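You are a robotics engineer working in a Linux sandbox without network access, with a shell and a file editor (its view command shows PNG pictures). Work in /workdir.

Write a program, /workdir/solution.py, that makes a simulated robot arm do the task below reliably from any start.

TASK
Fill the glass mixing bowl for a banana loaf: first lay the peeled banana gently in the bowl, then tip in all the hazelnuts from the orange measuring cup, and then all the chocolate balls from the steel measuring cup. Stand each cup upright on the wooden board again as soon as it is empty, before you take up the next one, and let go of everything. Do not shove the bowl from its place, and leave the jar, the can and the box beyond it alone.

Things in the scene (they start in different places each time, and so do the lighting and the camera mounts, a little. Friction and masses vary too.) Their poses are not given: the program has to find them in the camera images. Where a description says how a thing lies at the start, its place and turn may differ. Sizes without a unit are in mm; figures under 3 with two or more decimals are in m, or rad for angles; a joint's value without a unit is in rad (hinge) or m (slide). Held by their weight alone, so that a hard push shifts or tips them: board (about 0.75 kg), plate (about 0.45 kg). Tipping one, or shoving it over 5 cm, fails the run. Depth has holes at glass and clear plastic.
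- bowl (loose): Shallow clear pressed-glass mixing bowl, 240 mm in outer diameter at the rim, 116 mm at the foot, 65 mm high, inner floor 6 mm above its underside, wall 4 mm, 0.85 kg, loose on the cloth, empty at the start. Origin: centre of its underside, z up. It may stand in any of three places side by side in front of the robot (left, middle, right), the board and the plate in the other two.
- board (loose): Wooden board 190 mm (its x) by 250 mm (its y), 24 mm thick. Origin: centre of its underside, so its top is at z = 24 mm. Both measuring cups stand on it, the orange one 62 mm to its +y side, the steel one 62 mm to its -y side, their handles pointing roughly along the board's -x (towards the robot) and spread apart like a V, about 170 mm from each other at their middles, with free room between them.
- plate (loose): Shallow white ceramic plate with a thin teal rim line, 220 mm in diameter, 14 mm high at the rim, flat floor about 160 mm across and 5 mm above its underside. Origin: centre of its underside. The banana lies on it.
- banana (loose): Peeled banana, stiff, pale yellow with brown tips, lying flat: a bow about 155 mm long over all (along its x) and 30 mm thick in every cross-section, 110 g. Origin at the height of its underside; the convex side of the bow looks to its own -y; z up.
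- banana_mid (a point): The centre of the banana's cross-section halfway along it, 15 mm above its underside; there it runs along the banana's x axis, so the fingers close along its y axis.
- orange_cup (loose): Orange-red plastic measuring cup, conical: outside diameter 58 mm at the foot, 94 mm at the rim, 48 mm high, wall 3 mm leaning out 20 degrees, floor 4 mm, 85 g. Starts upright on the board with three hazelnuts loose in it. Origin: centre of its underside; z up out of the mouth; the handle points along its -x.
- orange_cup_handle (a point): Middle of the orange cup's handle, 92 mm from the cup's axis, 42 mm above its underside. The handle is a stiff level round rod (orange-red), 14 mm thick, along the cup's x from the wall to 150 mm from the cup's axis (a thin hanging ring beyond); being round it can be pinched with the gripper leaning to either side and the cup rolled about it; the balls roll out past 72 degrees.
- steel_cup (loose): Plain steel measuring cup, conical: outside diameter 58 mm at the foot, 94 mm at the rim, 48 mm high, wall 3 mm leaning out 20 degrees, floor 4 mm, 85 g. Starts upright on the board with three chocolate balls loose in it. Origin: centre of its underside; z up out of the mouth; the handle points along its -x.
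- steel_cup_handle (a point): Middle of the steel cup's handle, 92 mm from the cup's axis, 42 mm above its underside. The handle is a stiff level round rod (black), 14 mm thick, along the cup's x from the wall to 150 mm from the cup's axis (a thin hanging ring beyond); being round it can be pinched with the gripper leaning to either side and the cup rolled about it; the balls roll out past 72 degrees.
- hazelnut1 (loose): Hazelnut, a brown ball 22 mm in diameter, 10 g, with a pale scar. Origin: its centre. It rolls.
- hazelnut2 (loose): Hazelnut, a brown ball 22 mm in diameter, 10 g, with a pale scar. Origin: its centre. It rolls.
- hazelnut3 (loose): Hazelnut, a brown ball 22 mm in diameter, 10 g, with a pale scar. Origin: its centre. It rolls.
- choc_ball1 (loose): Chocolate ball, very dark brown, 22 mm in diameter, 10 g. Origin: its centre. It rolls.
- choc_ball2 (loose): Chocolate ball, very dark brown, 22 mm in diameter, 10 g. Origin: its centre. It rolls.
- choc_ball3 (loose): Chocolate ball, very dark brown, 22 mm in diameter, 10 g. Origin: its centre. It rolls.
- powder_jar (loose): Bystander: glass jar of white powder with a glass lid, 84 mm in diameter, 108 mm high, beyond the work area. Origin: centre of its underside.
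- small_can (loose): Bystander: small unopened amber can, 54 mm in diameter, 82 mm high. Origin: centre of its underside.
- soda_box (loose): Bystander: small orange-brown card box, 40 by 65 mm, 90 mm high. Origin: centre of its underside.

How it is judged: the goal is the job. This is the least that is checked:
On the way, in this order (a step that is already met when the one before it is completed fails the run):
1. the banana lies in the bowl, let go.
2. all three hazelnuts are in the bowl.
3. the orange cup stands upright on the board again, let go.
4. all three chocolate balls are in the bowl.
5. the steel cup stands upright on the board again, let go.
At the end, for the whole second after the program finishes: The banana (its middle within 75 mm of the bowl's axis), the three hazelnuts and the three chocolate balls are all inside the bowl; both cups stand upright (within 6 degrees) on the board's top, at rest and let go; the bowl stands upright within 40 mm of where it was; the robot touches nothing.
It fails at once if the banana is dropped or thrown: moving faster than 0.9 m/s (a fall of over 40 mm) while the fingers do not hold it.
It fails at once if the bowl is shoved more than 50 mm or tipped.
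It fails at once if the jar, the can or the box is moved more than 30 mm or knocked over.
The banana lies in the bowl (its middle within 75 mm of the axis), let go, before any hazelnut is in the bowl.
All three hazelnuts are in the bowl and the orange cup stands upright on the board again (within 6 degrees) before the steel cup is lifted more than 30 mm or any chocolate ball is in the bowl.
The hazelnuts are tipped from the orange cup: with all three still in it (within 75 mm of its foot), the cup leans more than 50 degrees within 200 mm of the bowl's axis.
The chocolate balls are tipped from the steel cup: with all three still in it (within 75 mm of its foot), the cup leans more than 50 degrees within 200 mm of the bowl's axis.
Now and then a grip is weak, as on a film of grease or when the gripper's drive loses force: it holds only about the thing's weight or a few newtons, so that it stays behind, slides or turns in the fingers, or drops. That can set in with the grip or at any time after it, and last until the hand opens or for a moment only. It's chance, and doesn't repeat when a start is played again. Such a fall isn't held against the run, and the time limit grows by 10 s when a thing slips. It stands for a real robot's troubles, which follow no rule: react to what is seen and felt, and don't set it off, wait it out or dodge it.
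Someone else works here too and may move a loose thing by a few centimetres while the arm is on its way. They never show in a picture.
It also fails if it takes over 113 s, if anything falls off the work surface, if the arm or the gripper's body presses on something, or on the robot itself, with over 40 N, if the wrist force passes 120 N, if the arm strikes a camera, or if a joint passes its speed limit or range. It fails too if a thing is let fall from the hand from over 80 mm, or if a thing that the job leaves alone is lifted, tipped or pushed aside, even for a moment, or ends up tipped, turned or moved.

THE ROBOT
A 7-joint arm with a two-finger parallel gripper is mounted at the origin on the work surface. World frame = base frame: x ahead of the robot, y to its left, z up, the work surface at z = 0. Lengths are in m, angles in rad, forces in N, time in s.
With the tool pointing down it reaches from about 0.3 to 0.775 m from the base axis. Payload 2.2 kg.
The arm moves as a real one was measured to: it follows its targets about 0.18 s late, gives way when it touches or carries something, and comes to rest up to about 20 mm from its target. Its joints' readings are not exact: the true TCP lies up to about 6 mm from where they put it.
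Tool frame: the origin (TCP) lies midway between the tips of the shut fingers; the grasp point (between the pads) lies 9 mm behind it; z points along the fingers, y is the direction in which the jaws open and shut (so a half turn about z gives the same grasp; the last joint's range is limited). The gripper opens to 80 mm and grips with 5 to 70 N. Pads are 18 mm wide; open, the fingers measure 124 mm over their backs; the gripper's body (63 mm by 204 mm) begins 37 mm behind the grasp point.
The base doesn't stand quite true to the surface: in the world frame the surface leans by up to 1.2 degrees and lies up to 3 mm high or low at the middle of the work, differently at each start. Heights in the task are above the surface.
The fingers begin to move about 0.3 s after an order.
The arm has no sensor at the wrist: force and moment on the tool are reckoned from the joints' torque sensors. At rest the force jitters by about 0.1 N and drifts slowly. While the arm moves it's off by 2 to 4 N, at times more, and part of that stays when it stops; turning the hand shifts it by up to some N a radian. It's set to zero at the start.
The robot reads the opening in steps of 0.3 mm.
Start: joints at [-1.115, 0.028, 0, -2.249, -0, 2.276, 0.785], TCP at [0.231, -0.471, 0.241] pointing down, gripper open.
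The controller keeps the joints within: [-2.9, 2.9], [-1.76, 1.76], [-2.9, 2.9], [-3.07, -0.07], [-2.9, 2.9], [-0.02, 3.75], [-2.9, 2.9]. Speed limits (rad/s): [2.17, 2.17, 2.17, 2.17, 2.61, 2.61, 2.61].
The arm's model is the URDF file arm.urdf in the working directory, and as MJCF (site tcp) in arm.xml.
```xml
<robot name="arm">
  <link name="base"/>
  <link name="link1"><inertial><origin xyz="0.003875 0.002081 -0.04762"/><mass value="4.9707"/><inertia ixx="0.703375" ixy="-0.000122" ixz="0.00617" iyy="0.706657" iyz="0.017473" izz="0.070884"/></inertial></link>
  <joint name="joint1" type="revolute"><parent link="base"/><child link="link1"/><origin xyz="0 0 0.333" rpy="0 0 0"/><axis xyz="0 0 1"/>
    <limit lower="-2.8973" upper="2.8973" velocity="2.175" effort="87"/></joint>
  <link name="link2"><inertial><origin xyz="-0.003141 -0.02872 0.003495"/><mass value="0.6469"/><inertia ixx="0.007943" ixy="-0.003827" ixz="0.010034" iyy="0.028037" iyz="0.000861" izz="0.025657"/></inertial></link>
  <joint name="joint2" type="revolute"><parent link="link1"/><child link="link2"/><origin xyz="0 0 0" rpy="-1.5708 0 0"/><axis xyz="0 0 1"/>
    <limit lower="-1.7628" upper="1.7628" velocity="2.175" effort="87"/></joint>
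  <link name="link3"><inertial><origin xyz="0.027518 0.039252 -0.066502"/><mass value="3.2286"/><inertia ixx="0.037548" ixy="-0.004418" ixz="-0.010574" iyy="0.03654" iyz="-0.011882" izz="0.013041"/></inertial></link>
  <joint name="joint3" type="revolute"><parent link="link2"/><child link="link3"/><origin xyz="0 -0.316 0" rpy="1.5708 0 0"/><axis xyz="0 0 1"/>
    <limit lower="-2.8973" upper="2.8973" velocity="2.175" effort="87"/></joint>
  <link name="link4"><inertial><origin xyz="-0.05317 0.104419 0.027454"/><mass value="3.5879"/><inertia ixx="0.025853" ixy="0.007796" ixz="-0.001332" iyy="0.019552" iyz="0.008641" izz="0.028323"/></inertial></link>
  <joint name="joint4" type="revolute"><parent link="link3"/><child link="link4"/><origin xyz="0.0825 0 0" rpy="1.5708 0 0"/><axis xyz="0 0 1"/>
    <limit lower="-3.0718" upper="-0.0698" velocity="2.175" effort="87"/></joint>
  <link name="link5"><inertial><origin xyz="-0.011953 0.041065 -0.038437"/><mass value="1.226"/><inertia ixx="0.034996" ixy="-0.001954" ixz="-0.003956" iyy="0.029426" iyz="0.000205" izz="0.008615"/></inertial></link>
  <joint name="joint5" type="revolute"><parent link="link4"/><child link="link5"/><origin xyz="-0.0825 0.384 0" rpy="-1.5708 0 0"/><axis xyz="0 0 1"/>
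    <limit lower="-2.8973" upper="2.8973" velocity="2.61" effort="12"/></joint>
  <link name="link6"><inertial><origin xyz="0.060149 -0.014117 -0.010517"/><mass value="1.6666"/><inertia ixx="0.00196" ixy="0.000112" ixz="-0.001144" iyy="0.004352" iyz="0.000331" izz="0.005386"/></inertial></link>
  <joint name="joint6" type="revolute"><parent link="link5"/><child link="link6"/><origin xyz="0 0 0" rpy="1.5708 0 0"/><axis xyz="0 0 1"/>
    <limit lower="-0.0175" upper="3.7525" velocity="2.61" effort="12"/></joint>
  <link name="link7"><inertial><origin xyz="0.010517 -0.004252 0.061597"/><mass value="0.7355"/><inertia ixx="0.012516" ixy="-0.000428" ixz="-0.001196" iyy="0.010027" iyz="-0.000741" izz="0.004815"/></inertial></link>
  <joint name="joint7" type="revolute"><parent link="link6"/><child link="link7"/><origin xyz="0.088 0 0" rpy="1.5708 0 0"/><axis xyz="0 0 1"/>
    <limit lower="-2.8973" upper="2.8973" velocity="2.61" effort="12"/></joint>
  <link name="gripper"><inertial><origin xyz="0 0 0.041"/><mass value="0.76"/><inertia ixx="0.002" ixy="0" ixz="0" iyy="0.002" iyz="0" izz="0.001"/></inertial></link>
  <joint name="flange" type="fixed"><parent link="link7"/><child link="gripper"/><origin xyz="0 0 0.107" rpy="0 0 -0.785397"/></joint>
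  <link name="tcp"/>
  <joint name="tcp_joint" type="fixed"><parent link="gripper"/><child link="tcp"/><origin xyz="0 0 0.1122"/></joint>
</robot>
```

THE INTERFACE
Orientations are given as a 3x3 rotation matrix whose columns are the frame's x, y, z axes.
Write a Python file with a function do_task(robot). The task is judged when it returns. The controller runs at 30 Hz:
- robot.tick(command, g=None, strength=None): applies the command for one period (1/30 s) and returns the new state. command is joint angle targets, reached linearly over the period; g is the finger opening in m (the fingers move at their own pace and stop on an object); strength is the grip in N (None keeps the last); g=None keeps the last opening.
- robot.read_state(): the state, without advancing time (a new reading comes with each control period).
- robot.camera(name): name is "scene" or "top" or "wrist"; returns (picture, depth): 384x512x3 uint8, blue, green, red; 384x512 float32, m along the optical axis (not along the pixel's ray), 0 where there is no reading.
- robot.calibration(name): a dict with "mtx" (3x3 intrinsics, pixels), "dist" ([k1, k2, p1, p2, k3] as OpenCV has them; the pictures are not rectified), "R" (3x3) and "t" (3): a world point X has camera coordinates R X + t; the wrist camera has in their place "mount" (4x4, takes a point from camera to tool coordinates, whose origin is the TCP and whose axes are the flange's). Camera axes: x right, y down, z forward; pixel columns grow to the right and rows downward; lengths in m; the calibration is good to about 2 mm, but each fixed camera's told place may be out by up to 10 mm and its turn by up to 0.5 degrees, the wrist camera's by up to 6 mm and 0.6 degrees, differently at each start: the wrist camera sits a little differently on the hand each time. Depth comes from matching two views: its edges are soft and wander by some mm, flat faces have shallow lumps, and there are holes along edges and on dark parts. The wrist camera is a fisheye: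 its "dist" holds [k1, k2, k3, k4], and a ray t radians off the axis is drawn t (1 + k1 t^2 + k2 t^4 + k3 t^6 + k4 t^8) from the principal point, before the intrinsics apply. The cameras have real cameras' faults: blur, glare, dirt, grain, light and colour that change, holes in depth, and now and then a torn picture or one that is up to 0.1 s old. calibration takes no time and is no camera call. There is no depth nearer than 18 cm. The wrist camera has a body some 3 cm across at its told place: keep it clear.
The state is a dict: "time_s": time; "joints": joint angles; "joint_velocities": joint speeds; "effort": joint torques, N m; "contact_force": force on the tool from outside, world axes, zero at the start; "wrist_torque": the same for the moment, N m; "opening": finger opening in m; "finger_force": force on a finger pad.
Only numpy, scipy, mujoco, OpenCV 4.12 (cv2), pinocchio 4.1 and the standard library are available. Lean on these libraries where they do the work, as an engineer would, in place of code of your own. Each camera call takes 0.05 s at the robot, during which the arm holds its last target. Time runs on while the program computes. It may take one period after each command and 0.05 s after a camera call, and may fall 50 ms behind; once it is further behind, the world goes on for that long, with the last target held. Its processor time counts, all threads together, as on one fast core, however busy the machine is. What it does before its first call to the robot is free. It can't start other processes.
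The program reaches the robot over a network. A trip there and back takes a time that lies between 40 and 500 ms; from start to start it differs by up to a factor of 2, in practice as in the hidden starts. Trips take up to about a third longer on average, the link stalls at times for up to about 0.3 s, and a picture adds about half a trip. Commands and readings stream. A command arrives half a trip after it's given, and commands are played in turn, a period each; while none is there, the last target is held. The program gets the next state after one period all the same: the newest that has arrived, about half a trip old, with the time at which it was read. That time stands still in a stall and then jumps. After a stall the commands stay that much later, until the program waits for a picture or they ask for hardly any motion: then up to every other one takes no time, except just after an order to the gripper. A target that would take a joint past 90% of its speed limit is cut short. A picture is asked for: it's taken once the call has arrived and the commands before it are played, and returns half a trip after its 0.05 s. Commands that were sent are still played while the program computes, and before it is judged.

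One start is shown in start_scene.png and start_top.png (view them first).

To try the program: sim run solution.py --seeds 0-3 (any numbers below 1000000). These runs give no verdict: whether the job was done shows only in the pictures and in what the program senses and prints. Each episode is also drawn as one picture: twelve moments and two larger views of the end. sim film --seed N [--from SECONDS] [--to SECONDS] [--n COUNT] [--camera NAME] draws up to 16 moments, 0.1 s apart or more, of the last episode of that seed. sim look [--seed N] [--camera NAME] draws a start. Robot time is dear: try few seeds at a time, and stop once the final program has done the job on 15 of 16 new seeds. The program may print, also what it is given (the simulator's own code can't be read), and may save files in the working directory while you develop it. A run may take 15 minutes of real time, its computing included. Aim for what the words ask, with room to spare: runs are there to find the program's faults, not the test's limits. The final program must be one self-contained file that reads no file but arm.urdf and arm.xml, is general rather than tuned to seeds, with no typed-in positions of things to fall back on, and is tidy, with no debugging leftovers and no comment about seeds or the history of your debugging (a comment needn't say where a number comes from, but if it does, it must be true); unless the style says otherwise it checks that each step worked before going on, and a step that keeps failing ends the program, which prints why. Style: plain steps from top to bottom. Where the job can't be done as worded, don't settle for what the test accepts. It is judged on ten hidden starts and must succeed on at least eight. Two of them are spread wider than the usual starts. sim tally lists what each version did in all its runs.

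```bash
cd /workdir; ls -la; cat arm.xml; sim --help; nproc; python3 -V
```

View /workdir/start_scene.png

View /workdir/start_top.png

```text
total 492
drwxr-xr-x  3 agent agent   4096 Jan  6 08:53 .
drwxr-xr-x 23 root  root    4096 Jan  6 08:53 ..
-rw-r--r--  1 agent agent   3571 Jan  1  1970 arm.urdf
-rw-r--r--  1 agent agent   2543 Jan  1  1970 arm.xml
drwxr-xr-x  2 agent agent   4096 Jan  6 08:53 pics
-rw-r--r--  1 agent agent 257228 Jan  1  1970 start_scene.png
-rw-r--r--  1 agent agent 224602 Jan  1  1970 start_top.png
<mujoco model="arm">
  <compiler angle="radian" eulerseq="XYZ"/>
  <worldbody>
    <body name="link1" pos="0 0 0.333" euler="0 0 0">
      <joint name="joint1" axis="0 0 1" range="-2.8973 2.8973" armature="0.0347"/>
      <inertial pos="0.003875 0.002081 -0.04762" mass="4.9707" fullinertia="0.703375 0.706657 0.070884 -0.000122 0.00617 0.017473"/>
      <body name="link2" pos="0 0 0" euler="-1.5708 0 0">
        <joint name="joint2" axis="0 0 1" range="-1.7628 1.7628" armature="0.0878"/>
        <inertial pos="-0.003141 -0.02872 0.003495" mass="0.6469" fullinertia="0.007943 0.028037 0.025657 -0.003827 0.010034 0.000861"/>
        <body name="link3" pos="0 -0.316 0" euler="1.5708 0 0">
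          <joint name="joint3" axis="0 0 1" range="-2.8973 2.8973" armature="0.0958"/>
          <inertial pos="0.027518 0.039252 -0.066502" mass="3.2286" fullinertia="0.037548 0.03654 0.013041 -0.004418 -0.010574 -0.011882"/>
          <body name="link4" pos="0.0825 0 0" euler="1.5708 0 0">
            <joint name="joint4" axis="0 0 1" range="-3.0718 -0.0698" armature="0.032"/>
            <inertial pos="-0.05317 0.104419 0.027454" mass="3.5879" fullinertia="0.025853 0.019552 0.028323 0.007796 -0.001332 0.008641"/>
            <body name="link5" pos="-0.0825 0.384 0" euler="-1.5708 0 0">
              <joint name="joint5" axis="0 0 1" range="-2.8973 2.8973" armature="0.0621"/>
              <inertial pos="-0.011953 0.041065 -0.038437" mass="1.226" fullinertia="0.034996 0.029426 0.008615 -0.001954 -0.003956 0.000205"/>
              <body name="link6" pos="0 0 0" euler="1.5708 0 0">
                <joint name="joint6" axis="0 0 1" range="-0.0175 3.7525" armature="0.0664"/>
                <inertial pos="0.060149 -0.014117 -0.010517" mass="1.6666" fullinertia="0.00196 0.004352 0.005386 0.000112 -0.001144 0.000331"/>
                <body name="link7" pos="0.088 0 0" euler="1.5708 0 0">
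                  <joint name="joint7" axis="0 0 1" range="-2.8973 2.8973" armature="0.021"/>
                  <inertial pos="0.010517 -0.004252 0.061597" mass="0.7355" fullinertia="0.012516 0.010027 0.004815 -0.000428 -0.001196 -0.000741"/>
                  <body name="gripper" pos="0 0 0.107" euler="0 0 -0.785397">
                    <inertial pos="0 0 0.041" mass="0.76" diaginertia="0.002 0.002 0.001"/>
                    <site name="tcp" pos="0 0 0.1122"/>
                  </body>
                </body>
              </body>
            </body>
          </body>
        </body>
      </body>
    </body>
  </worldbody>
</mujoco>usage: sim [-h] {run,look,film,tally} ...

positional arguments:
  {run,look,film,tally}

options:
  -h, --help            show this help message and exit
4
Python 3.13.15
```

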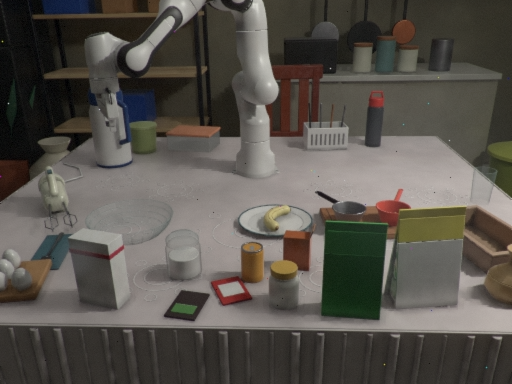

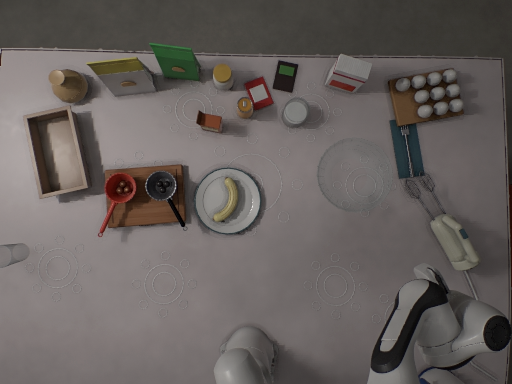

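```bash
cd /workdir; for c in run look film tally; do sim $c -h; done; ls pics; for s in 1 2 3 4 5 6; do sim look --seed $s --camera top; done; sim look --seed 1 --camera wrist; ls pics
```

```text
usage: sim run [-h] [--seeds SEEDS] [--film] program

positional arguments:
  program

options:
  -h, --help     show this help message and exit
  --seeds SEEDS
  --film
usage: sim look [-h] [--seed SEED] [--camera CAMERA]

options:
  -h, --help       show this help message and exit
  --seed SEED
  --camera CAMERA
usage: sim film [-h] [--seed SEED] [--from START] [--to STOP] [--n N]
                [--camera CAMERA]

options:
  -h, --help       show this help message and exit
  --seed SEED
  --from START
  --to STOP
  --n N
  --camera CAMERA
usage: sim tally [-h] [program]

positional arguments:
  program

options:
  -h, --help  show this help message and exit
picture: /workdir/pics/look_1.png
picture: /workdir/pics/look_2.png
picture: /workdir/pics/look_3.png
picture: /workdir/pics/look_4.png
picture: /workdir/pics/look_5.png
picture: /workdir/pics/look_6.png
picture: /workdir/pics/look_7.png
look_1.png
look_2.png
look_3.png
look_4.png
look_5.png
look_6.png
look_7.png
```

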